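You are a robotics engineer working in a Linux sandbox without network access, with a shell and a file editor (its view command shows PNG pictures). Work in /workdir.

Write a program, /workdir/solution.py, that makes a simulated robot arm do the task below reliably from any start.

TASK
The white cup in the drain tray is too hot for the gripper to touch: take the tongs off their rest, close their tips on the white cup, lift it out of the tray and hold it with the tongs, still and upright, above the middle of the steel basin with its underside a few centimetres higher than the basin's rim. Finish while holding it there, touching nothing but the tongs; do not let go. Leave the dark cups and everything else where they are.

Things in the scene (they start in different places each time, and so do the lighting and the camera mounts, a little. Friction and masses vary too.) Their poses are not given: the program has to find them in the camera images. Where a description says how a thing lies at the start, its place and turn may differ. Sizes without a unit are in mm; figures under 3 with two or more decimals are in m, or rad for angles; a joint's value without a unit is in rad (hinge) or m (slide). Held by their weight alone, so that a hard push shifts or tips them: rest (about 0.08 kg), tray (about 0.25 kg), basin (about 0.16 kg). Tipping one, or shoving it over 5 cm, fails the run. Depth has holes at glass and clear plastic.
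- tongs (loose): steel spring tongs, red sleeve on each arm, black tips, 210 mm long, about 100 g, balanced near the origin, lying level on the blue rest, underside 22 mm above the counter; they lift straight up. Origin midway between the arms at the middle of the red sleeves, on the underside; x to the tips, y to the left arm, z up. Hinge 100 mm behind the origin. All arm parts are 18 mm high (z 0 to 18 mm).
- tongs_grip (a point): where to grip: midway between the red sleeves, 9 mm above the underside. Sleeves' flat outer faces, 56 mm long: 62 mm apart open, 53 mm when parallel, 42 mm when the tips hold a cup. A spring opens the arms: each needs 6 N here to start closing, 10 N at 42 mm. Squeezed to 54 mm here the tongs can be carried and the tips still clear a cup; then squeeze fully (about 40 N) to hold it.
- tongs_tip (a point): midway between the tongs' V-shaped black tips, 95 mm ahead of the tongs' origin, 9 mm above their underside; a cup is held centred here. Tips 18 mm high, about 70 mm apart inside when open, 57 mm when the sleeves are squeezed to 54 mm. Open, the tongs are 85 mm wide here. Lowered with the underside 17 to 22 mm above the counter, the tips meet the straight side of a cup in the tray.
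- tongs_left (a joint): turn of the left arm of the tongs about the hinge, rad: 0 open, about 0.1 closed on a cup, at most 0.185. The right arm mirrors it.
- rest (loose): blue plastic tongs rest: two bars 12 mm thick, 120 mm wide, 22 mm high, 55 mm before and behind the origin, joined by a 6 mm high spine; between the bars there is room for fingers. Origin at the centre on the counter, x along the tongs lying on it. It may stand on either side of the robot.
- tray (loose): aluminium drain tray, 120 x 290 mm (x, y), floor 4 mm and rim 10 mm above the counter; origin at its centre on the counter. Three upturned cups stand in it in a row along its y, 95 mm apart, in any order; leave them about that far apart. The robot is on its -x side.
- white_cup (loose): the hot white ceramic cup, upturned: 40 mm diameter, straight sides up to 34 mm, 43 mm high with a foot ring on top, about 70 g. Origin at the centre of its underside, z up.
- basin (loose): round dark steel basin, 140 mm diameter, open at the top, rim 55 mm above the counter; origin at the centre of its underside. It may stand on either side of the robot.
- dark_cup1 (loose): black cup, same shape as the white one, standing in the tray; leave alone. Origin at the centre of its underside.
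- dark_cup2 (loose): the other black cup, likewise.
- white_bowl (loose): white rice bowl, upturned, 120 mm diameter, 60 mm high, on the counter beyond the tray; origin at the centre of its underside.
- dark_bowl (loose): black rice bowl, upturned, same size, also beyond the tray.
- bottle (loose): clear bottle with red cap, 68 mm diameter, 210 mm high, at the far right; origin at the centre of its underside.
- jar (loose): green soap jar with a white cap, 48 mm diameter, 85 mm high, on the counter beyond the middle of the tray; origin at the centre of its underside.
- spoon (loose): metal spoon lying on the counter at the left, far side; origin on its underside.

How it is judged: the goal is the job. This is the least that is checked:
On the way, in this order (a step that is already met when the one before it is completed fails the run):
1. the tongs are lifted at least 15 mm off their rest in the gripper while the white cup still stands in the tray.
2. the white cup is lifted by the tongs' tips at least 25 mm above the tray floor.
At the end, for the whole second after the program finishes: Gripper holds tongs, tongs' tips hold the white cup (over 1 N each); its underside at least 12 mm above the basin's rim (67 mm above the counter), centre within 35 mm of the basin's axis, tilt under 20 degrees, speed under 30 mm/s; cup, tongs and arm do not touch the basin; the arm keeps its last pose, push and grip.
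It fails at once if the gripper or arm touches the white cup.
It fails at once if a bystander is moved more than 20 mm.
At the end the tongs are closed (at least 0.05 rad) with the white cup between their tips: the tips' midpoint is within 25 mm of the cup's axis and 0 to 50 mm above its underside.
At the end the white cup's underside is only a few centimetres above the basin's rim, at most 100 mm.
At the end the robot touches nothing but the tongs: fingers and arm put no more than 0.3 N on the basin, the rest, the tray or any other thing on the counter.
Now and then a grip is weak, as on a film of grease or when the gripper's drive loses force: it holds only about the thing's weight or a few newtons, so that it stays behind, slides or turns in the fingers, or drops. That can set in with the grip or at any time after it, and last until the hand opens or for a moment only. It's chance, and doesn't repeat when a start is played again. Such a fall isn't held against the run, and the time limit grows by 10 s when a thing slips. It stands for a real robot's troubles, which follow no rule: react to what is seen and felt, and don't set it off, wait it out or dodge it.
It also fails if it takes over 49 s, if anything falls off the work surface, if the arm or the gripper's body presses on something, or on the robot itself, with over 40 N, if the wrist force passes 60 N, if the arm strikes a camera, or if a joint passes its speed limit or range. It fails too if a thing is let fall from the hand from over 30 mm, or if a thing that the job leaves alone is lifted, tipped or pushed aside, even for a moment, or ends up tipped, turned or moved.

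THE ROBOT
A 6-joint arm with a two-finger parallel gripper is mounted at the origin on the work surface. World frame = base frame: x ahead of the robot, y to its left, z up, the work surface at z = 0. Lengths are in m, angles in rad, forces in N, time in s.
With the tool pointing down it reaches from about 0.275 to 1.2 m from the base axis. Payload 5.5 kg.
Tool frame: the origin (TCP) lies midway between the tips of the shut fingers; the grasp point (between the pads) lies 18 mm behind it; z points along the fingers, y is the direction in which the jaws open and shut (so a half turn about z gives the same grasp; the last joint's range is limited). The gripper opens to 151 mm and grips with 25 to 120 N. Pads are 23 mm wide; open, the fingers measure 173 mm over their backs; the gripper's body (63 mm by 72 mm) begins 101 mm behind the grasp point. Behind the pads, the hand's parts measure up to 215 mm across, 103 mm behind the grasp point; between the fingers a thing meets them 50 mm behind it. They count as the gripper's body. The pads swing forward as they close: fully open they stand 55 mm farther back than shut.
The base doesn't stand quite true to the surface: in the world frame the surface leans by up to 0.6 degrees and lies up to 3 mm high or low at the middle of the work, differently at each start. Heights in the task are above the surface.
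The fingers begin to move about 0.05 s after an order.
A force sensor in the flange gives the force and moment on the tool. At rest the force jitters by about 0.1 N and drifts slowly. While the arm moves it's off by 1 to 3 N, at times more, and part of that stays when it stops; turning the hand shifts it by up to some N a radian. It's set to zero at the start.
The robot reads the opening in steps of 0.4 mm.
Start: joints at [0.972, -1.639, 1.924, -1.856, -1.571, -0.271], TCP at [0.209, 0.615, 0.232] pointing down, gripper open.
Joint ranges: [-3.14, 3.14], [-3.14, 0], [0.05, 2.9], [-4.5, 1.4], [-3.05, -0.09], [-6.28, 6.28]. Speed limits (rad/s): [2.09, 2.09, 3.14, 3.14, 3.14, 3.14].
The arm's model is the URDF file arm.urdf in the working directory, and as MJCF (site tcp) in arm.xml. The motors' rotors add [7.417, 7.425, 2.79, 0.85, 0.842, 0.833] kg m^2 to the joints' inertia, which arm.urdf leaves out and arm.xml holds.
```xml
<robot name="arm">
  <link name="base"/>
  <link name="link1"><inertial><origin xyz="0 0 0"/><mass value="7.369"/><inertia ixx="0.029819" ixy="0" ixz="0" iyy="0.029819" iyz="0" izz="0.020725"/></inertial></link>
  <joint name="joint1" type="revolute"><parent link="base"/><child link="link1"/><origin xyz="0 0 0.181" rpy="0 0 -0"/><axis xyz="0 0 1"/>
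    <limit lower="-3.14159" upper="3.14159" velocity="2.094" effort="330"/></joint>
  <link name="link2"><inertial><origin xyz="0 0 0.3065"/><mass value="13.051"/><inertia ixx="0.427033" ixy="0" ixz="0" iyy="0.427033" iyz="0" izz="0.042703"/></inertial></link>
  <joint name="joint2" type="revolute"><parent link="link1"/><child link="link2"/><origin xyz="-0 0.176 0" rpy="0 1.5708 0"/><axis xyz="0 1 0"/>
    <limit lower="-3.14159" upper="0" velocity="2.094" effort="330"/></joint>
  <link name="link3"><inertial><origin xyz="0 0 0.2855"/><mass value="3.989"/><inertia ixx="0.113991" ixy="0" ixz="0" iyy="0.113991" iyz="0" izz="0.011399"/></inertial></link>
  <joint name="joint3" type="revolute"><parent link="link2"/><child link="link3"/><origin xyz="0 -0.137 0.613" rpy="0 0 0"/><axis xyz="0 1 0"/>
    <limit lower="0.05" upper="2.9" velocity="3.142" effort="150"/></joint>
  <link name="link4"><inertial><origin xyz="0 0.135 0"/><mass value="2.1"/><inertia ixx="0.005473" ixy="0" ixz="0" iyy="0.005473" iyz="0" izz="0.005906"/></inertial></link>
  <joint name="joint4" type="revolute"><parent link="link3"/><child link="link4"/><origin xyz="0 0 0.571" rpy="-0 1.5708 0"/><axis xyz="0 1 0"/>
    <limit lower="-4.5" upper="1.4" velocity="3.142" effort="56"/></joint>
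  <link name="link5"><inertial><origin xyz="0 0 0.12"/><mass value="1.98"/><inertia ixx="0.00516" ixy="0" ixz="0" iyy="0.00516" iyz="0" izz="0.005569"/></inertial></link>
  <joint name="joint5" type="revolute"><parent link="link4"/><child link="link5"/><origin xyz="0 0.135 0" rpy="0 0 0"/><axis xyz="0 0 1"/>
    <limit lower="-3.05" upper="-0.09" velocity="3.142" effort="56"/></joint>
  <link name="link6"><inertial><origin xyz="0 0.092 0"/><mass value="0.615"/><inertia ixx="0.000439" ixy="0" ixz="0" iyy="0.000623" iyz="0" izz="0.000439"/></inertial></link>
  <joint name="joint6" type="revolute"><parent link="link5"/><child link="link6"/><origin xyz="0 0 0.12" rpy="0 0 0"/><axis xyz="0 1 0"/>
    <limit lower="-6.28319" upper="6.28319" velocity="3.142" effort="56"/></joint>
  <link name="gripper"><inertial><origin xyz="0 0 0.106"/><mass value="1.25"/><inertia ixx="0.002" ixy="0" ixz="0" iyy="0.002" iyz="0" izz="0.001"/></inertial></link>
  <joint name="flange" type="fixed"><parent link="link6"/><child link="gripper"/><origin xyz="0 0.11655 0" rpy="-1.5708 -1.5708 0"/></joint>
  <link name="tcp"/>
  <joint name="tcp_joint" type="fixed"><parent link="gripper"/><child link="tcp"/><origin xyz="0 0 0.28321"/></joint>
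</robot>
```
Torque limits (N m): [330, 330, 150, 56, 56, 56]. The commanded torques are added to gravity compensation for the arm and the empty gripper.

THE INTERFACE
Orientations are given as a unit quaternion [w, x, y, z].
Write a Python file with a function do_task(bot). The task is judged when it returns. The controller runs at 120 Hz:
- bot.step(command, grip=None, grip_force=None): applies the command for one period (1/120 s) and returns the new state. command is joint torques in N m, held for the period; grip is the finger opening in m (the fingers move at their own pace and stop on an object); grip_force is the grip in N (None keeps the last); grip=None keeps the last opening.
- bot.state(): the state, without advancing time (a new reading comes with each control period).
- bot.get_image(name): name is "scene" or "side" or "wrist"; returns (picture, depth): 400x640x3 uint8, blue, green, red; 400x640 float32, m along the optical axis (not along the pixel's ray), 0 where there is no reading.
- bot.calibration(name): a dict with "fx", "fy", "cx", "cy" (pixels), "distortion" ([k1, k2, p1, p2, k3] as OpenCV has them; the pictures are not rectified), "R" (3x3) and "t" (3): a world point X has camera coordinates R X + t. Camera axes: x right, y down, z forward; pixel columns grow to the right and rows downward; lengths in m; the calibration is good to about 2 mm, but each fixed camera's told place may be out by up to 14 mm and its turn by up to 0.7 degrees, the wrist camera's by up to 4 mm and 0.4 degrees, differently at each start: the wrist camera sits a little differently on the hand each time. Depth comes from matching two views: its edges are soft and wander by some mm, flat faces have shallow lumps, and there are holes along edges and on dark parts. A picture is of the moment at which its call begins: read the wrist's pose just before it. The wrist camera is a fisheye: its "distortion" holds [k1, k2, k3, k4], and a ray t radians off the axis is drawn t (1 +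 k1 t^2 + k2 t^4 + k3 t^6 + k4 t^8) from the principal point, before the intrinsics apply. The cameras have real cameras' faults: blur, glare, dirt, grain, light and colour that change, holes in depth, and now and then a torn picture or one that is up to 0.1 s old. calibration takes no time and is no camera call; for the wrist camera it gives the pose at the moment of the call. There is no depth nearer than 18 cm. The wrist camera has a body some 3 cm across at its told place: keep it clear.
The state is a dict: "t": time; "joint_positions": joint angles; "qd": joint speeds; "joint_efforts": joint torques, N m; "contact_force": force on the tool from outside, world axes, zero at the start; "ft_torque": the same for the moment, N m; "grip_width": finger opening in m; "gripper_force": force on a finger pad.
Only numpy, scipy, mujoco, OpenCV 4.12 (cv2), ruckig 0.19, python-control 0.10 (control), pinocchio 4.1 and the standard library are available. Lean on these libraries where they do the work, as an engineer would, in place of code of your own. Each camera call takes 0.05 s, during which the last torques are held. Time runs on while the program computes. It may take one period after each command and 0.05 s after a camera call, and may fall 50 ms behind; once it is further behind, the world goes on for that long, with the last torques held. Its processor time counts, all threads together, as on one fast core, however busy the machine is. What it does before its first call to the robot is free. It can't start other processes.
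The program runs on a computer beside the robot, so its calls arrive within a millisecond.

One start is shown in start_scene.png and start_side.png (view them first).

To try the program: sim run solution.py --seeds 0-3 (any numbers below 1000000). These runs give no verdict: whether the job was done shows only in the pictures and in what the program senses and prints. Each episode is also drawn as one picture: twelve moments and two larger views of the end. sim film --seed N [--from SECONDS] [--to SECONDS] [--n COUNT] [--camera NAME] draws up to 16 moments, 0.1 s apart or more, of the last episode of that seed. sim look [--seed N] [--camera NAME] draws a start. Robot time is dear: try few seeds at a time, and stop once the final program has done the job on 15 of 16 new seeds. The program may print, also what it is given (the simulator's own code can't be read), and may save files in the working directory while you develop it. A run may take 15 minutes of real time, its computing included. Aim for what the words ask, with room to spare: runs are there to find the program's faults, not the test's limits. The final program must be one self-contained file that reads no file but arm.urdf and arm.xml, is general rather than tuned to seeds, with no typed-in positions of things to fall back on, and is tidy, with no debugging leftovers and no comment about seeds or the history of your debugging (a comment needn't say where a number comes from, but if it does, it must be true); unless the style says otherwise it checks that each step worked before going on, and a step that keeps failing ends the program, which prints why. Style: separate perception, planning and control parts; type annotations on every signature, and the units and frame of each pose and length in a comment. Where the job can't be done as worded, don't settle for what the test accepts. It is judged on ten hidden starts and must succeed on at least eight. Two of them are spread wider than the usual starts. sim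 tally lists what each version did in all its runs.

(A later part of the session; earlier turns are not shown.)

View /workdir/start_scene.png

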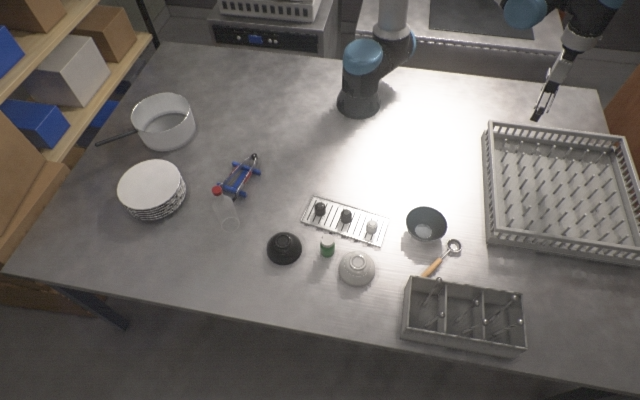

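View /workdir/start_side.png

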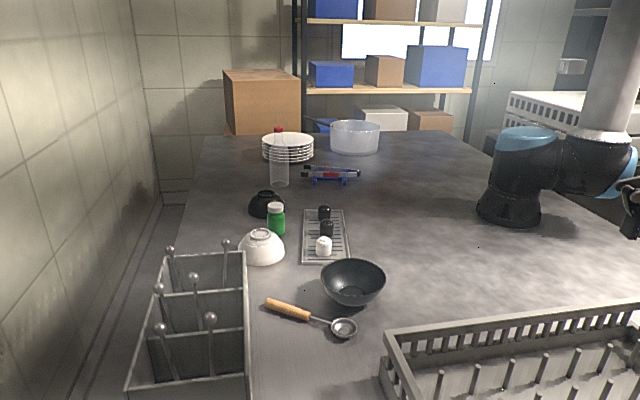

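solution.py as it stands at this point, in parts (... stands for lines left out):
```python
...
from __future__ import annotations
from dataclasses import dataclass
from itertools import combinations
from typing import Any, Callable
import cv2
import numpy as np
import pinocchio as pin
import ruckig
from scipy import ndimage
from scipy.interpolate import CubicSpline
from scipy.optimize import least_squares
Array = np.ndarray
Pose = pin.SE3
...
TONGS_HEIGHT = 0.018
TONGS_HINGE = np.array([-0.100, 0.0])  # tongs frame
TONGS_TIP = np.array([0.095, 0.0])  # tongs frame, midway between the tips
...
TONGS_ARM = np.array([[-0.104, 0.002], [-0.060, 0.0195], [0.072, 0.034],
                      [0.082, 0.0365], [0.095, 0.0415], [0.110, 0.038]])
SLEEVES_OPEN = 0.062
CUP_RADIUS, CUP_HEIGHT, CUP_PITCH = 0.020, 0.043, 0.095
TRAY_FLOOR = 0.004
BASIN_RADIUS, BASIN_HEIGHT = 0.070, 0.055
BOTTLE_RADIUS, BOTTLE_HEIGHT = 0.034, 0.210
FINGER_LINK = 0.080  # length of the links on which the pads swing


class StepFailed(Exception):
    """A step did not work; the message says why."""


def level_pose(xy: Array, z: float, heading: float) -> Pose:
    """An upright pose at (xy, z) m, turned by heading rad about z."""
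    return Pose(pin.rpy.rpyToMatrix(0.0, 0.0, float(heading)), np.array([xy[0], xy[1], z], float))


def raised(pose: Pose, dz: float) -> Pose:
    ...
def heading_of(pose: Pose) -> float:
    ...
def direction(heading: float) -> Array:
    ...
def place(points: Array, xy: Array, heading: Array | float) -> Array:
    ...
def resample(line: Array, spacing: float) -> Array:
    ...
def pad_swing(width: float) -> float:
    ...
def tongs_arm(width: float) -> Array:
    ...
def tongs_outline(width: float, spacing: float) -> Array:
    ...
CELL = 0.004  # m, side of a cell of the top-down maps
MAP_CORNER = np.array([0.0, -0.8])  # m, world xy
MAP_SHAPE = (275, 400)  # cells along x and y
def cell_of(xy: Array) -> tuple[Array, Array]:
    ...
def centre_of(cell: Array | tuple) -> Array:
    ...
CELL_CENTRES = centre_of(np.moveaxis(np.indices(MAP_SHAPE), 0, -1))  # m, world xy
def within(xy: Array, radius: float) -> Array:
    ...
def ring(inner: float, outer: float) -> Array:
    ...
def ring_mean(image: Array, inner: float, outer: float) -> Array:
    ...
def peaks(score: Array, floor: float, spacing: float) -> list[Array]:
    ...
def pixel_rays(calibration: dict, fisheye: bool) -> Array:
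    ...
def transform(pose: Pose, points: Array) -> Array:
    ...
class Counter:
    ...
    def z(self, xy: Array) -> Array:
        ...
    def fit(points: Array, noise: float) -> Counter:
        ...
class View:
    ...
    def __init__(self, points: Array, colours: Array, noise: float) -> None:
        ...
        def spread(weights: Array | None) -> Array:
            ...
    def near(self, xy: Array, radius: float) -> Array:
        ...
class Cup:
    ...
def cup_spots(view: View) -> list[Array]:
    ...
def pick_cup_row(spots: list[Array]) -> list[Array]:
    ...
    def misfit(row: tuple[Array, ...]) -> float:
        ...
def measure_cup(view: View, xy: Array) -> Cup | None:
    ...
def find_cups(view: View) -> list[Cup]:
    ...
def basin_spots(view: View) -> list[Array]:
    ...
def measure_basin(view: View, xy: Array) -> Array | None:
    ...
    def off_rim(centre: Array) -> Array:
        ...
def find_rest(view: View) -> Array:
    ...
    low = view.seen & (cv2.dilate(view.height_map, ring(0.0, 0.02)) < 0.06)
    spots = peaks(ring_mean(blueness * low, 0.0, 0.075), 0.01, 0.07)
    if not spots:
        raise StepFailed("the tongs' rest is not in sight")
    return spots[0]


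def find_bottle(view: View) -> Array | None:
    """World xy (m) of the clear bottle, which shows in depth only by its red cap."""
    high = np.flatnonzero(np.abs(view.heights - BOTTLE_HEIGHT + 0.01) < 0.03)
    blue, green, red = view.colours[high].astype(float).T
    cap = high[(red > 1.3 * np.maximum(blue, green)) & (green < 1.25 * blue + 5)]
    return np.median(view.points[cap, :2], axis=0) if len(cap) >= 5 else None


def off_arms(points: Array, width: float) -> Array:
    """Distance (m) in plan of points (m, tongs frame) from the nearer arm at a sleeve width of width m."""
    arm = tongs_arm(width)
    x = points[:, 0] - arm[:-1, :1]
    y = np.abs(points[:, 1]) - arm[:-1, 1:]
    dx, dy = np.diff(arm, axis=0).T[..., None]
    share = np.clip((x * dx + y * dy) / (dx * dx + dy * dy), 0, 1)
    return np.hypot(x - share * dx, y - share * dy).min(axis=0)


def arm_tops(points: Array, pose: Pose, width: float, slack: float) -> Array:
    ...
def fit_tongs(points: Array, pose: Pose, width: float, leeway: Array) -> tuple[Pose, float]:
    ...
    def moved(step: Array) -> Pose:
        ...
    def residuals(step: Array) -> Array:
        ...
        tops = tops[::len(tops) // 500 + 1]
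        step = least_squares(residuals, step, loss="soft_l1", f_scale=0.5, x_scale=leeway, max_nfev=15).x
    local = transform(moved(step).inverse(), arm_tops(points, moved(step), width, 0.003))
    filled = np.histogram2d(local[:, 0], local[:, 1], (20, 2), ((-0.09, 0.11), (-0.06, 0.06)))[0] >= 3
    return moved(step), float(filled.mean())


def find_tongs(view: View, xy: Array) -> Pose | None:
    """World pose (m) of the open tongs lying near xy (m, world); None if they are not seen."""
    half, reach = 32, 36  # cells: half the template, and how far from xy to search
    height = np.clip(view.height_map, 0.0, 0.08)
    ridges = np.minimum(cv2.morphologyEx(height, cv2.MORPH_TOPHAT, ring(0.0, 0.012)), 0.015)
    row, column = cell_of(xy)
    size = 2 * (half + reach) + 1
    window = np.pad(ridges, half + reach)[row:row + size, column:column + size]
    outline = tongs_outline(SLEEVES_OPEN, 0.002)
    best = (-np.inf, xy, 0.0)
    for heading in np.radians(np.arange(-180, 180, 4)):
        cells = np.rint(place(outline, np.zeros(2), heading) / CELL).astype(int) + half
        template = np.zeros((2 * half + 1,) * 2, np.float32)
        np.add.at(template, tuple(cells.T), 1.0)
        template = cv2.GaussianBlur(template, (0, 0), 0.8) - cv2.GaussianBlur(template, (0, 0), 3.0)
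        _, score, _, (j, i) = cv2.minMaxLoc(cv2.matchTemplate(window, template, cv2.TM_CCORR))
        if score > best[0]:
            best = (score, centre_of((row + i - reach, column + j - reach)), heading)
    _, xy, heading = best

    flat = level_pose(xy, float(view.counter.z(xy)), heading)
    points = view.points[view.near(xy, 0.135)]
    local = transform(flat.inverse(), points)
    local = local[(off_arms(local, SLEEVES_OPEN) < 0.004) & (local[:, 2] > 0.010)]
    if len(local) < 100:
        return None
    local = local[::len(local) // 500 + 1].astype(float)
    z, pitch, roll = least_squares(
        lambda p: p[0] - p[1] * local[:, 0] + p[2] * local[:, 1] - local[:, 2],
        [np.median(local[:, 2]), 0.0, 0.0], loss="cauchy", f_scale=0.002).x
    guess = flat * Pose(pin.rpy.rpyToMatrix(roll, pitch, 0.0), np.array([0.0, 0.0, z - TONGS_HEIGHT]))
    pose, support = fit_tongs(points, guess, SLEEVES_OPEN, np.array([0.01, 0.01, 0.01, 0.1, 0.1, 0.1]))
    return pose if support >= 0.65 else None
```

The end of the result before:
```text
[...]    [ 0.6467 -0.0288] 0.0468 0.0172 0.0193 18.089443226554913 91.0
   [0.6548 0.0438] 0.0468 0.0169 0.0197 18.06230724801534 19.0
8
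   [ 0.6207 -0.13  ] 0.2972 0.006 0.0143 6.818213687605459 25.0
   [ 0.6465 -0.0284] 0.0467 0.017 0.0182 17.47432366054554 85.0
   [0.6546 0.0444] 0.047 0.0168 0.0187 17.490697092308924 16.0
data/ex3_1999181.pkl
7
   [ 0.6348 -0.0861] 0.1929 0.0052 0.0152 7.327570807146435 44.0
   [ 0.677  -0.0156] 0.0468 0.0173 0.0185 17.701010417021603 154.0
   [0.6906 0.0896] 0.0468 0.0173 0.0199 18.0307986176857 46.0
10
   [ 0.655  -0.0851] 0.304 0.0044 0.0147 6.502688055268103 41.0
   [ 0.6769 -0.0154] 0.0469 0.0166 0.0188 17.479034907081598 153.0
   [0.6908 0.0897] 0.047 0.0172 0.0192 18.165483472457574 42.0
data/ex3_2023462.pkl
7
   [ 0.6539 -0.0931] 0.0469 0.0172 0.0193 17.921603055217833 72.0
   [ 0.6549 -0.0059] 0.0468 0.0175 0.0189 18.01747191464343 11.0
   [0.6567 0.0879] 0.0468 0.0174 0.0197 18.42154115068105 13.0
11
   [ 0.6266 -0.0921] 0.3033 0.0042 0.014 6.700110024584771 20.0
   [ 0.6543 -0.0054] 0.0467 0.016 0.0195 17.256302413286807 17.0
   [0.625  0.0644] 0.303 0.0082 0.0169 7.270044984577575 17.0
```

```bash
cd /workdir; python3 - <<'EOF'
import re
s=open('solution.py').read()
a=s.index('def find_bottle'); b=s.index('def off_arms')
s=s[:a]+'''def bottle_spots(view: View) -> list[Array]:
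    """World xy (m) of whatever may be the clear bottle, which shows in depth only by its cap."""
    caps = view.points[np.abs(view.heights - BOTTLE_HEIGHT + 0.005) < 0.015, :2]
    count = np.zeros(MAP_SHAPE, np.float32)
    np.add.at(count, cell_of(caps), 1.0)
    count = cv2.GaussianBlur(count, (0, 0), 0.010 / CELL)
    return [spot for spot in peaks(count, 0.3, 0.04) if np.linalg.norm(spot) > MIN_REACH]


'''+s[b:]
s=s.replace('''FINGER_LINK = 0.080  # length of the links on which the pads swing
''','''REST_HEIGHT, TRAY_RIM = 0.022, 0.010
FINGER_LINK = 0.080  # length of the links on which the pads swing
MIN_REACH = 0.285  # nearest the TCP may come to the base axis
''')
s=s.replace('''    return pose if support >= 0.65 else None
''','''    return settle(pose, view.counter) if support >= 0.65 else None


def settle(pose: Pose, counter: Counter) -> Pose:
    """Rid a world pose (m) of the tongs of the slight tilt and sag that soft depth edges give it."""
    xy = pose.translation[:2]
    roll, pitch, heading = pin.rpy.matrixToRpy(pose.rotation)
    height = pose.translation[2] + DEPTH_SAG - counter.z(xy)
    roll = 0.0 if abs(roll) < 0.09 else roll
    if roll == 0.0 and abs(pitch) < 0.035:
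        pitch = -float(direction(heading) @ counter.coefficients[:2])
        height = next((known for known in (0.0, REST_HEIGHT) if abs(height - known) < 0.003), height)
    return Pose(pin.rpy.rpyToMatrix(roll, pitch, heading), np.r_[xy, counter.z(xy) + height])


class Cameras:
    """Takes the pictures and turns them into points."""

    def __init__(self, bot: Any, arm: Arm) -> None:
        self.bot, self.arm = bot, arm
        self.rays = {name: pixel_rays(bot.calibration(name), name == "wrist") for name in ("scene", "wrist")}
        self.mount = arm.measured_pose().inverse() * self.told_pose("wrist")  # wrist camera in the hand frame

    def told_pose(self, name: str) -> Pose:
        """World pose (m) of a camera according to its calibration."""
        calibration = self.bot.calibration(name)
        return Pose(np.asarray(calibration["R"], float), np.asarray(calibration["t"], float)).inverse()

    def shoot(self, name: str) -> tuple[Array, Array]:
        """Picture and depth (m), each the median of three frames, which outvotes a torn or stale one."""
        frames = []
        for _ in range(3):
            self.arm.steady()
            frames.append(self.bot.get_image(name))
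        self.arm.steady()
        picture, depth = (np.maximum(np.minimum(a, b), np.minimum(np.maximum(a, b), c)) for a, b, c in zip(*frames))
        return picture, depth

    def scene_view(self) -> View:
        """The whole counter, from the fixed camera."""
        picture, depth = self.shoot("scene")
        valid = depth > 0
        points = transform(self.told_pose("scene"), self.rays["scene"][valid] * depth[valid, None])
        return View(points, picture[valid], noise=0.003)

    def hand_points(self, depth: Array) -> Array:
        """Points (m, hand frame) of the pixels of a wrist depth picture that have a reading."""
        valid = depth > 0
        return transform(self.mount, self.rays["wrist"][valid] * depth[valid, None])

    def wrist_view(self) -> View:
        """What lies under the empty hand, less the fingers themselves."""
        picture, depth = self.shoot("wrist")
        points = self.hand_points(depth)
        keep = (points[:, 2] < -0.01) | (np.abs(points[:, 0]) > 0.05) | (np.abs(points[:, 1]) > 0.12)
        return View(transform(self.arm.measured_pose(), points[keep]), picture[depth > 0][keep], noise=0.001)

    def correct_mount(self, first: Array, first_hand: Pose, second: Array, second_hand: Pose) -> Array:
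        """Shift the wrist camera so that a point (m, world xy) seen from two hand headings agrees.

        Returns the shift (m, hand frame).
        """
        turn = (first_hand.rotation - second_hand.rotation)[:2, :2]
        shift = np.r_[np.linalg.solve(turn, second - first), 0.0]
        if np.linalg.norm(shift) > 0.012:
            raise StepFailed("two looks at the white cup disagree")
        self.mount = Pose(self.mount.rotation, self.mount.translation + shift)
        return shift

    def locate_held(self, expected: Pose, width: float) -> Pose | None:
        """Pose (m, hand frame) of the tongs held near expected at width m; None if they are not there."""
        points = self.hand_points(self.shoot("wrist")[1])
        points = points[(points[:, 0] > 0.02) & (points[:, 2] > -0.02)]
        leeway = np.array([0.0002, 0.002, 0.005, 0.0002, 0.05, 0.01])
        pose, support = fit_tongs(points, raised(expected, -DEPTH_SAG), width, leeway)
        return raised(pose, DEPTH_SAG) if support >= 0.15 else None

    def glance_at_held(self, expected: Pose, width: float) -> bool:
        """Whether one quick frame shows the tongs' arms at expected (m, hand frame) and width m."""
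        points = self.hand_points(self.bot.get_image("wrist")[1])
        points = points[(points[:, 0] > 0.055) & (points[:, 2] > 0.0)]
        return len(arm_tops(points, raised(expected, -DEPTH_SAG), width, 0.003)) > 80


# -------------------------------------------------------------------- planning
# A "stance" is where level tongs are: [x, y (m, world), height of their underside (m), heading (rad)].
# A "body" is an (n, 3) array of points (m, tongs frame) on the underside of all that moves with them.

def body_points(width: float, cup_drop: float | None = None) -> Array:
    """The body of hand and tongs at a sleeve width of width m, with a cup hanging cup_drop m below them."""
    def slab(x: tuple[float, float], half_y: float, z: float) -> Array:
        xs = np.linspace(*x, int((x[1] - x[0]) / 0.02) + 2)
        ys = np.linspace(-half_y, half_y, int(half_y / 0.01) + 2)
        return np.array([[a, b, z] for a in xs for b in ys])

    arms = tongs_outline(width, 0.015)
    parts = [np.column_stack([arms, np.zeros(len(arms))]),
             slab((-0.010, 0.010), width / 2 + 0.009, -FINGERTIP_DROP - 0.003),  # pads
             slab((-0.018, 0.018), width / 2 + 0.035, 0.030),  # finger links
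             slab((-0.035, 0.120), 0.035, 0.115)]  # gripper body and camera
    if cup_drop is not None:
        parts.append([np.r_[TONGS_TIP + CUP_RADIUS * direction(a), -cup_drop] for a in np.arange(8) * np.pi / 4])
    return np.vstack(parts)


class Terrain:
    """Height (m) of the things on the counter in each map cell; 0 where it is bare."""

    def __init__(self, scene: View, shift: Array) -> None:
        """Start from the scene camera's view, moved by shift (m, world xy) to agree with the wrist camera."""
        self.tops = np.zeros(MAP_SHAPE, np.float32)
        low = scene.heights < BOTTLE_HEIGHT
        np.maximum.at(self.tops, cell_of(scene.points[low, :2] + shift), scene.heights[low].astype(np.float32))
        self.tops[self.tops < 0.018] = 0.0
        self.bottles = [spot + shift for spot in bottle_spots(scene)]

    def add(self, view: View) -> None:
        """Take over what a wrist view shows."""
        tops = np.full(MAP_SHAPE, -1.0, np.float32)
        np.maximum.at(tops, cell_of(view.points[:, :2]), view.heights.astype(np.float32))
        seen = tops > -1.0
        self.tops[seen] = np.where(tops[seen] < 0.008, 0.0, tops[seen])
        self.tops[view.seen & (cv2.dilate(tops, np.ones((3, 3), np.uint8)) < 0.008)] = 0.0

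    def forget_tongs(self, pose: Pose) -> None:
        """Clear the cells of the open tongs at a world pose (m)."""
        mask = np.zeros(MAP_SHAPE, np.uint8)
        mask[cell_of(place(tongs_outline(SLEEVES_OPEN, 0.002), pose.translation[:2], heading_of(pose)))] = 1
        hinge = place(TONGS_HINGE[None], pose.translation[:2], heading_of(pose))[0]
        self.tops[(cv2.dilate(mask, ring(0.0, 0.009)) > 0) | within(hinge, 0.024)] = 0.0

    def forget_cup(self, xy: Array) -> None:
        """Clear the cells of the cup at world xy (m)."""
        self.tops[within(xy, CUP_RADIUS + 0.010)] = 0.0

    def grown(self, margin: float, cup_zone: tuple[Array, float] | None = None) -> Array:
        """The heights with every thing widened by margin m; cup_zone (world xy, radius; m) may hold the cup."""
        tops = self.tops.copy()
        for bottle in self.bottles:
            tops[within(bottle, BOTTLE_RADIUS + 0.012)] = BOTTLE_HEIGHT
        if cup_zone is not None:
            zone = within(*cup_zone)
            tops[zone] = np.maximum(tops[zone], CUP_HEIGHT + TRAY_FLOOR)
        return cv2.dilate(tops, ring(0.0, margin))


def lowest_lift(tops: Array, body: Array, xy: Array, heading: Array | float) -> Array:
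    """Height (m) of the tongs' underside at which the body would meet a thing; -1 over bare counter.

    xy (..., 2) is in m, world frame. Places out of reach give infinity.
    """
    under = tops[cell_of(place(body.astype(np.float32), np.float32(xy), np.float32(heading)))]
    lift = np.where(under > 0, under - body[:, 2].astype(np.float32), -1.0).max(axis=-1)
    return np.where(np.linalg.norm(xy, axis=-1) < MIN_REACH, np.inf, lift)


def plan_tip_stance(terrain: Terrain, body: Array, tip: Array, lift: float, preferred: float) -> Array:
    """A free stance at lift m with the tips on world xy tip (m), heading nearest to preferred rad."""
    headings = preferred + np.radians(sorted(np.arange(-120, 121, 3), key=abs))
    origins = tip - TONGS_TIP[0] * direction(headings).T
    for margin, turn in ((0.016, 0.2), (0.012, 0.5), (0.016, 2.1), (0.009, 2.1), (0.005, 2.1)):
        free = lowest_lift(terrain.grown(margin), body, origins, headings) < lift - 0.001
        free &= np.abs(headings - preferred) <= turn
        if free.any():
            return np.r_[origins[free.argmax()], lift, headings[free.argmax()]]
    raise StepFailed("there is no room for the tongs")


def plan_parking(tops: Array, body: Array, stance: Array) -> Array:
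    """World xy (m) of the bare place nearest to a stance on which its body can be set down."""
    steps = np.arange(-0.25, 0.251, 0.0125)
    places = stance[:2] + np.stack(np.meshgrid(steps, steps), -1).reshape(-1, 2)
    places = places[lowest_lift(tops, body, places, stance[3]) < 0]
    if not len(places):
        raise StepFailed("there is no room to set the tongs down")
    return places[np.linalg.norm(places - stance[:2], axis=1).argmin()]


def plan_carry(tops: Array, body: Array, start: Array, goal: Array, cruise: float) -> Array:
    """Stances along a smooth way from start to goal, at cruise m or higher.

    Of many Bezier curves it takes one that is short, low and over bare counter, where a
    slipping load does least harm, and then rises over whatever is in the way.
    """
    def curves(handles: Array, count: int) -> tuple[Array, Array, Array, Array]:
        u = np.linspace(0, 1, count)[:, None]
        xy = ((1 - u) ** 3 * start[:2] + 3 * u * (1 - u) ** 2 * (start[:2] + handles[:, None, 0])
              + 3 * u ** 2 * (1 - u) * (goal[:2] + handles[:, None, 1]) + u ** 3 * goal[:2])
        along = np.linalg.norm(np.diff(xy, axis=1, prepend=xy[:, :1]), axis=2).cumsum(axis=1)
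        share = (along + 1e-6 * u.T) / (along[:, -1:] + 1e-6)
        heading = start[3] + (goal[3] - start[3]) * share ** 2 * (3 - 2 * share)
        return xy, along, heading, lowest_lift(tops, body, xy, heading)

    offsets = [np.zeros(2)] + [size * direction(start[3] + k * np.pi / 4) for size in (0.1, 0.22) for k in range(2, 7)]
    handles = np.array([(first, second) for first in offsets for second in offsets])
    _, along, _, floor = curves(handles, 40)
    penalty = 1.0 + 1.5 * (floor > 0) + 30.0 * np.maximum(floor + CARRY_GAP - cruise, 0.0)
    cost = ((np.diff(along, axis=1) + 1e-6) * penalty[:, 1:]).sum(axis=1)
    xy, along, heading, floor = (value[0] for value in curves(handles[[cost.argmin()]], 200))
    if not np.isfinite(cost.min()):
        raise StepFailed("there is no way to carry the tongs there")

    need = np.maximum(np.where(np.isfinite(floor), floor, 0.0) + CARRY_GAP, cruise)
    need[0], need[-1] = max(need[0], start[2]), max(need[-1], goal[2])
    lift = (need - CARRY_SLOPE * np.maximum(np.abs(along[:, None] - along) - 0.008, 0.0)).max(axis=1)
    scale = np.array([1.0, 1.0, 1.0, TONGS_TIP[0]])
    way = resample(np.vstack([start, np.column_stack([xy, lift, heading]), goal]) * scale, 0.005) / scale
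    mirrored = np.pad(way, ((10, 10), (0, 0)), "reflect", reflect_type="odd")
    return ndimage.gaussian_filter1d(mirrored, 2.0, axis=0)[10:-10]


# --------------------------------------------------------------------- control

PERIOD = 1 / 120  # s
ROTOR_INERTIA = np.array([7.417, 7.425, 2.79, 0.85, 0.842, 0.833])  # kg m^2
STIFFNESS, DAMPING, INTEGRAL = 900.0, 54.0, 4000.0  # joint acceleration per error: 1/s^2, 1/s, 1/s^3
TURN_SPEED = 1.5  # rad/s, of the hand
BEND_ACCELERATION = 1.2  # m/s^2, sideways on a curve
BUMP_FORCE = 20.0  # N, stops any move
TOOL_TO_HAND = Pose(np.diag([1.0, -1.0, -1.0]), np.zeros(3))


class Arm:
    """Computed-torque control of the arm along paths of hand poses."""

    def __init__(self, bot: Any, model: pin.Model) -> None:
        self.bot, self.model, self.data = bot, model, model.createData()
        self.tcp = model.getFrameId("tcp")
        self.q = np.array(bot.state()["joint_positions"])  # rad, the reference
        self.integral = np.zeros(6)  # rad s
        self.last_error = (-1.0, np.zeros(6))  # s, rad
        self.grip = float(bot.state()["grip_width"])  # m, as ordered

    def forward(self, q: Array) -> Pose:
        """World pose (m) of the hand at joint angles q (rad)."""
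        pin.forwardKinematics(self.model, self.data, q)
        return pin.updateFramePlacement(self.model, self.data, self.tcp) * TOOL_TO_HAND

    def inverse(self, pose: Pose, q: Array) -> Array:
        """Joint angles (rad) near q that put the hand at a world pose (m)."""
        for _ in range(30):
            now = self.forward(q)
            error = np.r_[pose.translation - now.translation, pin.log3(pose.rotation @ now.rotation.T)]
            if np.abs(error).max() < 1e-7:
                if np.all(q > self.model.lowerPositionLimit + 0.03) and np.all(q < self.model.upperPositionLimit - 0.03):
                    return q
                break
            jacobian = pin.computeFrameJacobian(self.model, self.data, q, self.tcp, pin.LOCAL_WORLD_ALIGNED)
            q = q + np.linalg.solve(jacobian, error)
        raise StepFailed(f"the hand cannot reach {pose.translation.round(3)}")

    def pose(self) -> Pose:
        """World pose (m) that the hand is told to have."""
        return self.forward(self.q)

    def measured_pose(self) -> Pose:
        """World pose (m) that the hand has."""
        return self.forward(np.array(self.bot.state()["joint_positions"]))

    def track(self, velocity: Array | float = 0.0, acceleration: Array | float = 0.0) -> dict:
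        """One period of following the reference, which moves at velocity rad/s and acceleration rad/s^2."""
        state = self.bot.state()
        q, error = np.array(state["joint_positions"]), self.q - state["joint_positions"]
        then, before = self.last_error
        # Differenced angles are quieter than the speed readings, but only one period apart.
        rate = (error - before) / PERIOD if state["t"] - then < 1.5 * PERIOD else velocity - np.array(state["qd"])
        self.last_error = (state["t"], error)
        self.integral = np.clip(self.integral + error * PERIOD, -3e-4, 3e-4)
        wanted = acceleration + STIFFNESS * error + DAMPING * rate + INTEGRAL * self.integral
        return self.bot.step(pin.rnea(self.model, self.data, q, np.zeros(6) + velocity, wanted), self.grip, GRIP_FORCE)

    def wait(self, duration: float) -> Array:
        """Hold still for duration s; returns the mean force on the tool (N, world) of its second half."""
        forces = [self.track()["contact_force"] for _ in range(round(duration / PERIOD))]
        return np.mean(forces[len(forces) // 2:], axis=0)

    def steady(self) -> None:
        """Come to rest on torques that are safe to leave on while the program looks or thinks."""
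        self.wait(4 * PERIOD)
        self.bot.step(pin.rnea(self.model, self.data, self.q, np.zeros(6), INTEGRAL * self.integral))

    def timed_path(self, poses: list[Pose], speed: float) -> CubicSpline:
        """Joint angles (rad) through world poses (m) against the time (s) they take at full pace."""
        knots = [self.q]
        for pose in poses[1:]:
            knots.append(self.inverse(pose, knots[-1]))
        points = np.array([pose.translation for pose in poses])
        turns = [np.linalg.norm(pin.log3(a.rotation.T @ b.rotation)) for a, b in zip(poses, poses[1:])]
        bends = np.pad(np.linalg.norm(np.diff(points, 2, axis=0), axis=1), (1, 0))
        times = np.max([np.linalg.norm(np.diff(points, axis=0), axis=1) / speed,
                        np.array(turns) / TURN_SPEED,
                        np.sqrt(bends / BEND_ACCELERATION),
                        (np.abs(np.diff(knots, axis=0)) / (0.7 * self.model.velocityLimit)).max(axis=1),
                        np.full(len(turns), 1e-3)], axis=0)
        times = ndimage.gaussian_filter1d(ndimage.maximum_filter1d(times, 7), 2.0, mode="nearest")
        return CubicSpline(np.r_[0.0, times.cumsum()], knots)

    def follow(self, poses: list[Pose], speed: float, grip: float | None = None, max_force: float = BUMP_FORCE,
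               is_well: Callable[[], bool] | None = None) -> bool:
        """Move through world poses (m), the first being the present one, at up to speed m/s.

        The opening changes to grip m on the way. The arm brakes, and the result is False, if the
        force on the tool changes by max_force N or is_well says no.
        """
        path = self.timed_path(poses, speed)
        length, first_grip = path.x[-1], self.grip
        pace = ruckig.InputParameter(1)
        pace.current_position, pace.target_position = [0.0], [length]
        ramp = max(speed / 1.5, 0.15)  # s
        pace.max_velocity, pace.max_acceleration, pace.max_jerk = [1.0], [1 / ramp], [8 / ramp]
        progress = ruckig.Trajectory(1)
        ruckig.Ruckig(1).calculate(pace, progress)
        resting_force = self.wait(4 * PERIOD)
        force, began, on_course = resting_force, self.bot.state()["t"], True
        while (elapsed := self.bot.state()["t"] - began) < progress.duration:
            (at,), (rate,), (gain,) = progress.at_time(elapsed)
            at = min(at, length)
            self.q = path(at)
            if grip is not None:
                self.grip = first_grip + (grip - first_grip) * at / length
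            state = self.track(path(at, 1) * rate, path(at, 2) * rate ** 2 + path(at, 1) * gain)
            force = (force + state["contact_force"]) / 2
            if on_course and (np.linalg.norm(force - resting_force) > max_force or (is_well and not is_well())):
                now = self.bot.state()["t"]
                pace.current_position, pace.current_velocity, pace.current_acceleration = progress.at_time(now - began)
                pace.control_interface = ruckig.ControlInterface.Velocity
                braking = 2.5 / max(speed, 0.05)  # 1/s
                pace.max_acceleration, pace.max_jerk = [braking], [30 * braking]
                ruckig.Ruckig(1).calculate(pace, progress)
                began, on_course = now, False
        self.q = path(min(progress.at_time(progress.duration)[0][0], length))
        if grip is not None and on_course:
            self.grip = grip
        self.steady()
        return on_course

    def line_to(self, goal: Pose) -> list[Pose]:
        """Poses along the straight way from the present pose to a world pose (m)."""
        start = self.pose()
        shift, turn = goal.translation - start.translation, pin.log3(start.rotation.T @ goal.rotation)
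        count = 4 + int(np.linalg.norm(shift) / 0.02 + np.linalg.norm(turn) / 0.1)
        return [Pose(start.rotation @ pin.exp3(share * turn), start.translation + share * shift)
                for share in np.linspace(0, 1, count)]

    def move(self, goal: Pose, speed: float, grip: float | None = None) -> None:
        """Go straight to a world pose (m) at up to speed m/s, changing the opening to grip m."""
        if not self.follow(self.line_to(goal), speed, grip):
            raise StepFailed("the hand bumped into something")

    def feel_down(self, drop: float, max_force: float) -> bool:
        """Sink slowly by drop m; on meeting max_force N, back just clear of the contact and return True."""
        if self.follow(self.line_to(raised(self.pose(), -drop)), 0.025, max_force=max_force):
            return False
        self.follow(self.line_to(raised(self.measured_pose(), 0.0015)), 0.025, max_force=np.inf)
        return True


def load_model() -> pin.Model:
    """The arm's model with its rotors and without gravity, which the robot compensates itself."""
    model = pin.buildModelFromUrdf("arm.urdf")
    model.armature = ROTOR_INERTIA
    model.gravity.setZero()
    return model


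# ------------------------------------------------------------------------ task

class Job:
    """The sequence of steps, their checks, and the way back from a failed one."""

    def __init__(self, bot: Any, arm: Arm, cameras: Cameras) -> None:
        self.bot, self.arm, self.cameras = bot, arm, cameras
        self.terrain: Terrain
        self.counter: Counter  # as last seen
        self.cup: Cup  # the white one
        self.cup_counter: Counter  # as seen around the white cup
        self.dark_cups: list[Array]  # m, world xy
        self.row_normal: float  # rad, heading square to the row of cups
        self.basin: Array  # m, world xy of its axis and z of its underside
        self.tongs_xy: Array  # m, world: where to look for the tongs
        self.cup_xy: Array | None = None  # m, world: where to look for the cup, once it may have moved
        self.held: Pose | None = None  # tongs in the hand frame at CARRY_WIDTH, while gripped
        self.cup_drop: float | None = None  # m that the cup's underside hangs below the tongs', while gripped
        self.cup_width = 0.0  # m, opening while the tips hold the cup
        self.way_back: Pose | None = None  # hand pose (m, world) that puts the load back where it was taken
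        self.next_glance = 0.0  # s

    def look_from_above(self, xy: Array, heading: float, behind: float) -> View:
        """Take a wrist view with the open hand behind m short of world xy (m), at heading rad."""
        spot = xy - behind * direction(heading)
        spot *= max(1.0, MIN_REACH / np.linalg.norm(spot))
        self.arm.move(level_pose(spot, LOOK_Z, heading), FREE_SPEED, WIDE_OPEN)
        self.arm.wait(0.08)
        view = self.cameras.wrist_view()
        self.counter = view.counter
        self.arm.steady()
        return view

    def survey(self) -> None:
        """Find the things roughly with the scene camera, then closely with the wrist camera."""
        scene = self.cameras.scene_view()
        rough_row = pick_cup_row(cup_spots(scene))
        rest, basins = find_rest(scene), basin_spots(scene)
        across = rough_row[2] - rough_row[0]
        tray_view = self.look_from_above(np.mean(rough_row, axis=0), np.arctan2(-across[0], across[1]), 0.02)
        tray_hand = self.arm.measured_pose()
        cups = [cup for cup in find_cups(tray_view) if np.linalg.norm(cup.xy - rough_row[1]) < 0.18]
        cups.sort(key=lambda cup: -cup.brightness)
        if len(cups) < 2 or cups[0].brightness < 1.5 * cups[1].brightness:
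            raise StepFailed("cannot tell the white cup from the dark ones")
        row = pick_cup_row([spot for spot in cup_spots(tray_view) if np.linalg.norm(spot - rough_row[1]) < 0.18])
        across = row[2] - row[0]
        self.row_normal = float(np.arctan2(-across[0], across[1]))
        self.dark_cups = sorted(row, key=lambda spot: np.linalg.norm(spot - cups[0].xy))[1:]
        shift = np.mean(row, axis=0) - np.mean(rough_row, axis=0)
        self.tongs_xy = rest + shift

        for spot in basins:
            basin_view = self.look_from_above(spot + shift, 0.0, 0.05)
            basin_hand = self.arm.measured_pose()
            if (basin := measure_basin(basin_view, spot + shift)) is not None:
                break
        else:
            raise StepFailed("the basin is not in sight")

        cup_view = self.look_from_above(cups[0].xy, self.row_normal + np.copysign(1.2, cups[0].xy[1] - basin[1]), 0.06)
        cup_hand = self.arm.measured_pose()
        if (cup := measure_cup(cup_view, cups[0].xy)) is None:
            raise StepFailed("the white cup is not seen a second time")
        correction = self.cameras.correct_mount(cups[0].xy, tray_hand, cup.xy, cup_hand)
        cup.xy = cup.xy + (cup_hand.rotation @ correction)[:2]
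        self.cup, self.cup_counter = cup, cup_view.counter
        self.basin = np.r_[basin + (basin_hand.rotation @ correction)[:2], basin_view.counter.z(basin)]
        self.terrain = Terrain(scene, shift)
        for view in (basin_view, cup_view, tray_view):
            self.terrain.add(view)

    def find_cup_again(self) -> None:
        """Look for the white cup around where the tongs last had it."""
        view = self.look_from_above(self.cup_xy, heading_of(self.arm.pose()), 0.04)
        cups = [cup for cup in find_cups(view)
                if all(np.linalg.norm(cup.xy - dark) > 0.03 for dark in self.dark_cups)]
        if not cups:
            raise StepFailed("the white cup does not stand upright in sight")
        self.cup = min(cups, key=lambda cup: np.linalg.norm(cup.xy - self.cup_xy))
        self.cup_counter, self.cup_xy = view.counter, None
        self.terrain.add(view)

    def take_tongs(self) -> None:
        """Find the tongs, grip their sleeves and lift them."""
        heading = heading_of(self.arm.pose()) if self.terrain is None else 0.0
        view = self.look_from_above(self.tongs_xy, heading, 0.01)
        if (tongs := find_tongs(view, self.tongs_xy)) is None:
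            raise StepFailed("the tongs are not in sight")
        self.tongs_xy = tongs.translation[:2].copy()
        self.terrain.add(view)
        self.terrain.forget_tongs(tongs)
        self.terrain.forget_cup(self.cup.xy)

        grasp = tongs * raised(Pose.Identity(), -FINGERTIP_DROP - pad_swing(STRADDLE_WIDTH))
        self.arm.move(raised(grasp, LOOK_Z - 0.04 - grasp.translation[2] + 0.04), FREE_SPEED, STRADDLE_WIDTH)
        self.arm.move(raised(grasp, 0.015), 0.25)
        self.arm.feel_down(0.015, 5.0)
        swing = pad_swing(STRADDLE_WIDTH) - pad_swing(CARRY_WIDTH)
        self.arm.move(raised(self.arm.pose(), swing), 0.012, CARRY_WIDTH)
        self.arm.wait(0.15)
        self.held, self.way_back = self.arm.pose().inverse() * tongs, self.arm.pose()
        if not self.feels_right():
            raise StepFailed("the fingers do not feel the tongs")
        self.arm.move(raised(self.arm.pose(), 0.032), 0.1)
        self.check_tongs("when lifted")

    def width(self) -> float:
        """The opening (m) that the present load should give."""
        return CARRY_WIDTH if self.cup_drop is None else self.cup_width

    def tongs_in_hand(self) -> Pose:
        """Pose (m, hand frame) that the tongs should have at the present opening."""
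        return raised(self.held, pad_swing(self.width()) - pad_swing(CARRY_WIDTH))

    def hand_for(self, stance: Array) -> Pose:
        """World pose (m) of the hand that gives the tongs a stance."""
        z = self.cup_counter.z(stance[:2]) + stance[2]
        return level_pose(stance[:2], z, stance[3]) * self.tongs_in_hand().inverse()

    def stance(self) -> Array:
        """The stance that the tongs should have now."""
        tongs = self.arm.pose() * self.tongs_in_hand()
        xy = tongs.translation[:2]
        return np.r_[xy, tongs.translation[2] - self.cup_counter.z(xy), heading_of(tongs)]

    def feels_right(self) -> bool:
        """Whether opening and pad force are those of the present load."""
        state = self.bot.state()
        least = 4.0 if self.cup_drop is None else 0.6 * GRIP_FORCE  # N
        return abs(state["grip_width"] - self.width()) < 0.003 and state["gripper_force"] > least

    def load_is_well(self) -> bool:
        """Watch the load on the move: by feel all the time, and by eye a few times a second."""
        if not self.feels_right():
            return False
        if self.bot.state()["t"] < self.next_glance:
            return True
        self.next_glance = self.bot.state()["t"] + 0.35
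        return any(self.cameras.glance_at_held(self.tongs_in_hand(), self.width()) for _ in range(2))

    def check_tongs(self, when: str) -> None:
        """See and feel that the tongs sit in the hand as they did, and note any slight shift."""
        expected = self.tongs_in_hand()
        seen = self.cameras.locate_held(expected, self.width())
        if seen is None or not self.feels_right():
            raise StepFailed(f"the tongs are not held as they should be {when}")
        tip = np.r_[TONGS_TIP, 0.0]
        if np.linalg.norm(seen.act(tip) - expected.act(tip)) > 0.005:
            raise StepFailed(f"the tongs have shifted in the fingers {when}")

    def carry(self, goal: Array, cruise: float, speed: float, tops: Array) -> None:
        """Take the load to the goal stance at speed m/s, no lower than cruise m, over the heights tops."""
        way = plan_carry(tops, body_points(self.width(), self.cup_drop), self.stance(), goal, cruise)
        self.way_back = None
        if not self.arm.follow([self.hand_for(stance) for stance in way], speed, is_well=self.load_is_well):
            raise StepFailed("the load slipped or was bumped on the way")

    def take_cup(self) -> None:
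        """Lower the tips around the white cup, squeeze them and lift it."""
        floor = self.cup.base - self.cup_counter.z(self.cup.xy)
        preferred = self.row_normal if floor > 0.002 else self.stance()[3]
        grasp = plan_tip_stance(self.terrain, body_points(CARRY_WIDTH), self.cup.xy, floor + TIPS_ON_CUP, preferred)
        hover = np.r_[grasp[:2], floor + CUP_HEIGHT + CARRY_GAP, grasp[3]]
        self.carry(hover, TONGS_CRUISE, 0.3, self.terrain.grown(CARRY_MARGIN, (self.cup.xy, CUP_RADIUS)))
        self.check_tongs("above the cup")

        self.cup_xy = self.cup.xy
        self.way_back = self.hand_for(grasp)
        if not self.arm.follow(self.arm.line_to(self.way_back), 0.07, max_force=6.0):
            raise StepFailed("the tongs met something beside the cup")
        self.check_tongs("around the cup")
        self.arm.move(raised(self.arm.pose(), pad_swing(CARRY_WIDTH) - pad_swing(0.043)), 0.004, 0.040)
        self.arm.grip = 0.0
        self.arm.wait(0.3)
        self.cup_width = self.bot.state()["grip_width"]
        if not 0.038 < self.cup_width < 0.049:
            raise StepFailed("the tips did not close on the cup")
        self.cup_drop, self.way_back = TIPS_ON_CUP, self.arm.pose()
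        if not self.arm.follow(self.arm.line_to(raised(self.arm.pose(), CUP_LIFT)), 0.07, is_well=self.load_is_well):
            raise StepFailed("the grip gave way under the cup")
        self.check_tongs("with the cup lifted")

    def hold_over_basin(self) -> None:
        """Carry the cup to its place above the basin and see that it is held there."""
        lift = self.basin[2] - self.cup_counter.z(self.basin[:2]) + BASIN_HEIGHT + ABOVE_RIM + self.cup_drop
        body = body_points(self.width(), self.cup_drop)
        goal = plan_tip_stance(self.terrain, body, self.basin[:2], lift, self.stance()[3])
        self.carry(goal, self.cup_drop + CUP_LIFT, 0.2, self.terrain.grown(CARRY_MARGIN))
        self.check_tongs("above the basin")
        self.arm.wait(0.1)

    def run(self) -> None:
        """Do the job."""
        self.survey()
        self.take_tongs()
        self.take_cup()
        self.hold_over_basin()


def do_task(bot: Any) -> None:
    """Entry point."""
    model = load_model()
    arm = Arm(bot, model)
    try:
        Job(bot, arm, Cameras(bot, arm)).run()
    except StepFailed as failure:
        print(f"Giving up: {failure}.")
''')
s=s.replace('''

class StepFailed''','''
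# ------------------------------------------------------------ choices (m, N, m/s)

WIDE_OPEN, STRADDLE_WIDTH, CARRY_WIDTH = 0.150, 0.082, 0.054  # finger openings
GRIP_FORCE = 40.0
FINGERTIP_DROP = 0.005  # fingertips below the tongs' underside
TIPS_ON_CUP = 0.015  # tongs' underside above the cup's
CUP_LIFT = 0.033  # cup's underside above the floor it stood on
ABOVE_RIM = 0.033  # cup's underside above the basin's rim at the end
TONGS_CRUISE = 0.040  # least height of the empty tongs on the move
CARRY_GAP, CARRY_MARGIN = 0.014, 0.016  # room kept above and beside things
CARRY_SLOPE = 0.7  # steepest climb, m per m
LOOK_Z = 0.195  # world z of the TCP for a look; the open fingers then clear the bottle
FREE_SPEED = 0.6
DEPTH_SAG = 0.0012  # how much too low soft depth edges make the thin arms look


class StepFailed''',1)
open('solution.py','w').write(s)
EOF
cat > dev/rec.py <<'EOF'

# ---- dev recorder
import pickle as _pk
_real=do_task
_notes=[]
class _Bot:
    def __init__(s,b): s.b=b; s.shots=[]; s.log=[]; s.arm=None
    def state(s): return s.b.state()
    def calibration(s,n): return s.b.calibration(n)
    def get_image(s,n):
        st=s.b.state(); c=s.b.calibration(n); im,de=s.b.get_image(n); s.shots.append((n,st,c,im,de)); return im,de
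    def step(s,tau,grip=None,grip_force=None):
        g=_fault(s,grip)
        st=s.b.step(tau,g,grip_force)
        s.log.append(np.r_[st['t'],st['joint_positions'],_B.arm.q if _B.arm else np.zeros(6),st['contact_force'],st['ft_torque'],st['grip_width'],st['gripper_force'],-1 if grip is None else grip,tau]); return st
def _fault(s,grip): return grip
def _fmt(r):
    if isinstance(r,Pose): return (r.translation*1000).round(1).tolist(),np.degrees(pin.rpy.matrixToRpy(r.rotation)).round(1).tolist()
    if isinstance(r,np.ndarray): return r.round(4).tolist()
    return r
def _wrap(o,name,show=False):
    f=getattr(o,name) if not isinstance(o,dict) else o[name]
    def g(*a,**k):
        t0=_B.state()['t']
        if o is Job: _B.job=a[0]; _B.arm=a[0].arm; _B.phase=(name,t0)
        try: r=f(*a,**k)
        except StepFailed as e:
            print(f'  [{t0:.1f}-{_B.state()["t"]:.1f}] {name} FAILED {e}'); raise
        _notes.append((name,t0,_B.state()['t'],r if show else None))
        if show=='way': print(f'  [{t0:.1f}] way len {len(r)*.005:.2f} lift {r[:,2].min():.3f}-{r[:,2].max():.3f}'); _notes.append(('tops',t0,a[0],a[1]))
        elif show=='held': print(f'  [{t0:.1f}] held exp',_fmt(a[1]),'seen',_fmt(r),'w',round(_B.state()['grip_width']*1000,1),'F',round(_B.state()['gripper_force'],1))
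        else: print(f'  [{t0:.1f}-{_B.state()["t"]:.1f}] {name}',_fmt(r) if show else '')
        return r
    if isinstance(o,dict): o[name]=g
    else: setattr(o,name,g)
for _n in ('survey','take_tongs','take_cup','hold_over_basin','put_down','find_cup_again'):
    if hasattr(Job,_n): _wrap(Job,_n)
_wrap(Cameras,'correct_mount',True); _wrap(Cameras,'locate_held','held')
for _n in ('find_tongs','plan_tip_stance','plan_parking'): _wrap(globals(),_n,True)
_wrap(globals(),'plan_carry','way')
def do_task(bot):
    global _B
    _B=_Bot(bot); _B.phase=('',0)
    try: _real(_B)
    finally:
        for n in ('side','scene'): _B.get_image(n)
        name='data/run_%d.pkl'%int(abs(_B.shots[0][2]['t'][0])*1e7); print(name)
        _pk.dump((_B.shots,np.array(_B.log),_notes),open(name,'wb'))
EOF
cat > dev/go.sh <<'EOF'
#!/bin/bash
cd /workdir; cat solution.py dev/rec.py $2 > dev/traced.py; sim run dev/traced.py --seeds $1 | grep -v -e printed: 
EOF
chmod +x dev/go.sh; dev/go.sh 1
```

```text
seed 1: stopped at 20.75 s: the program stopped with an error, or used up its computing time (20.75 s, 0.23 s of it while the program computed)
  peaks (forces smoothed over 0.04 s; joint_speed as a share of its limit): {'wrist_N': 23.98, 'joint_speed': 0.68}
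    Traceback (most recent call last):
      File "/workdir/dev/traced.py", line 1028, in do_task
        _pk.dump((_B.shots,np.array(_B.log),_notes),open(name,'wb'))
        ~~~~~~~~^^^^^^^^^^^^^^^^^^^^^^^^^^^^^^^^^^^^^^^^^^^^^^^^^^^^
    OSError: [Errno 27] File too large
      [6.3-6.3] correct_mount [-0.0005, -0.0049, 0.0]
      [0.1-6.3] survey 
      [8.1-8.1] find_tongs ([382.9, 351.5, 26.4], [-0.0, 0.5, 13.9])
      [12.7] held exp ([0.1, 0.0, 9.7], [0.0, 0.0, 0.0]) seen ([0.1, -1.0, 9.1], [0.0, -0.2, -0.2]) w 54.3 F 7.3
      [6.3-13.0] take_tongs 
      [13.0-13.0] plan_tip_stance [0.6185, 0.0581, 0.019, -0.1386]
      [13.0] way len 0.44 lift 0.040-0.061
      [15.1] held exp ([0.1, 0.0, 9.7], [0.0, 0.0, 0.0]) seen ([0.1, -1.0, 9.3], [0.0, -0.0, -0.1]) w 54.3 F 7.3
      [16.3] held exp ([0.1, 0.0, 9.7], [0.0, 0.0, 0.0]) seen ([0.1, -1.0, 9.2], [0.0, -0.1, -0.2]) w 54.3 F 7.3
      [18.6] held exp ([0.1, 0.0, 7.7], [0.0, 0.0, 0.0]) seen ([0.0, -1.2, 5.9], [-0.0, -0.7, 0.1]) w 41.1 F 41.1
      [13.0-18.9] take_cup 
      [18.9-18.9] plan_tip_stance [0.4919, -0.3561, 0.103, -0.1386]
      [18.9] way len 0.53 lift 0.048-0.157
      [18.9-20.6] hold_over_basin FAILED the load slipped or was bumped on the way
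    Giving up: the load slipped or was bumped on the way.
    data/run_1835449.pkl
seed 1 drawn, picture: /workdir/pics/film_18_1.png
1 run
```

View /workdir/pics/film_18_1.png

```bash
cd /workdir; ls -la data | tail -8; df -h . | tail -1; wc -l solution.py; sim film --seed 1 --from 16 --to 20.7 --n 12 --camera wrist;  sim film --seed 1 --from 18.5 --to 20.7 --n 8 --camera side
```

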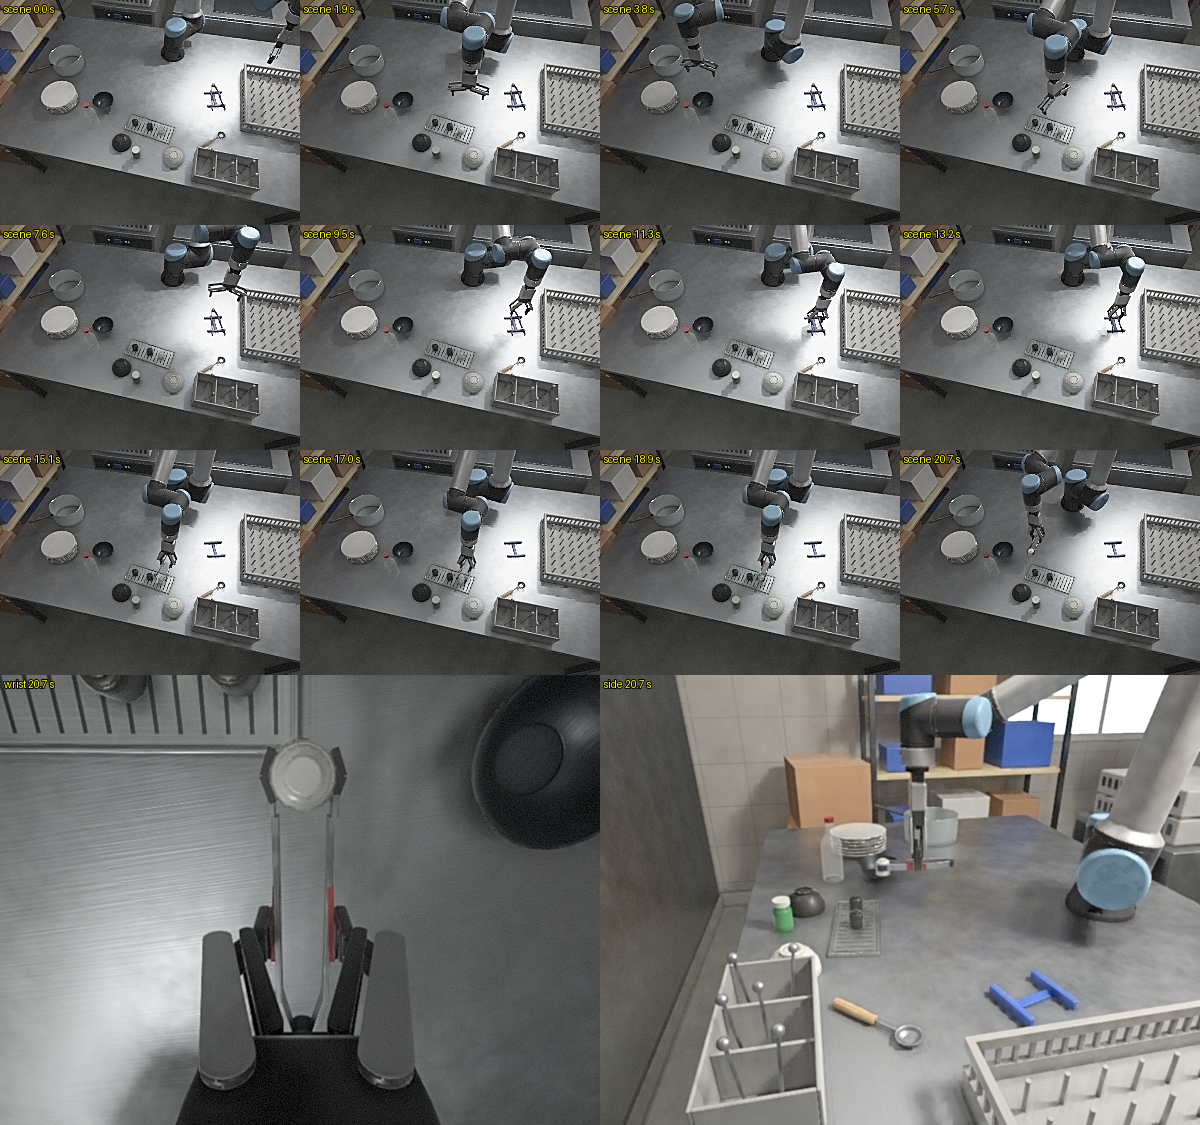

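```text
-rw-r--r-- 1 agent agent  8964160 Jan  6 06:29 st_1594358.pkl
-rw-r--r-- 1 agent agent  8964160 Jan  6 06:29 st_1602475.pkl
-rw-r--r-- 1 agent agent  8964160 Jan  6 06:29 st_1781781.pkl
-rw-r--r-- 1 agent agent  8964160 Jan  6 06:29 st_1821476.pkl
-rw-r--r-- 1 agent agent  8964160 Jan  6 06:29 st_1909407.pkl
-rw-r--r-- 1 agent agent  8964160 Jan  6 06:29 st_1999181.pkl
-rw-r--r-- 1 agent agent  8964160 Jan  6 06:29 st_2023462.pkl
-rw-r--r-- 1 agent agent  8964160 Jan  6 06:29 st_2057179.pkl
/dev/vda        252G  2.5G   79G   4% /
980 solution.py
picture: /workdir/pics/part_0_1.png
picture: /workdir/pics/part_1_1.png
```

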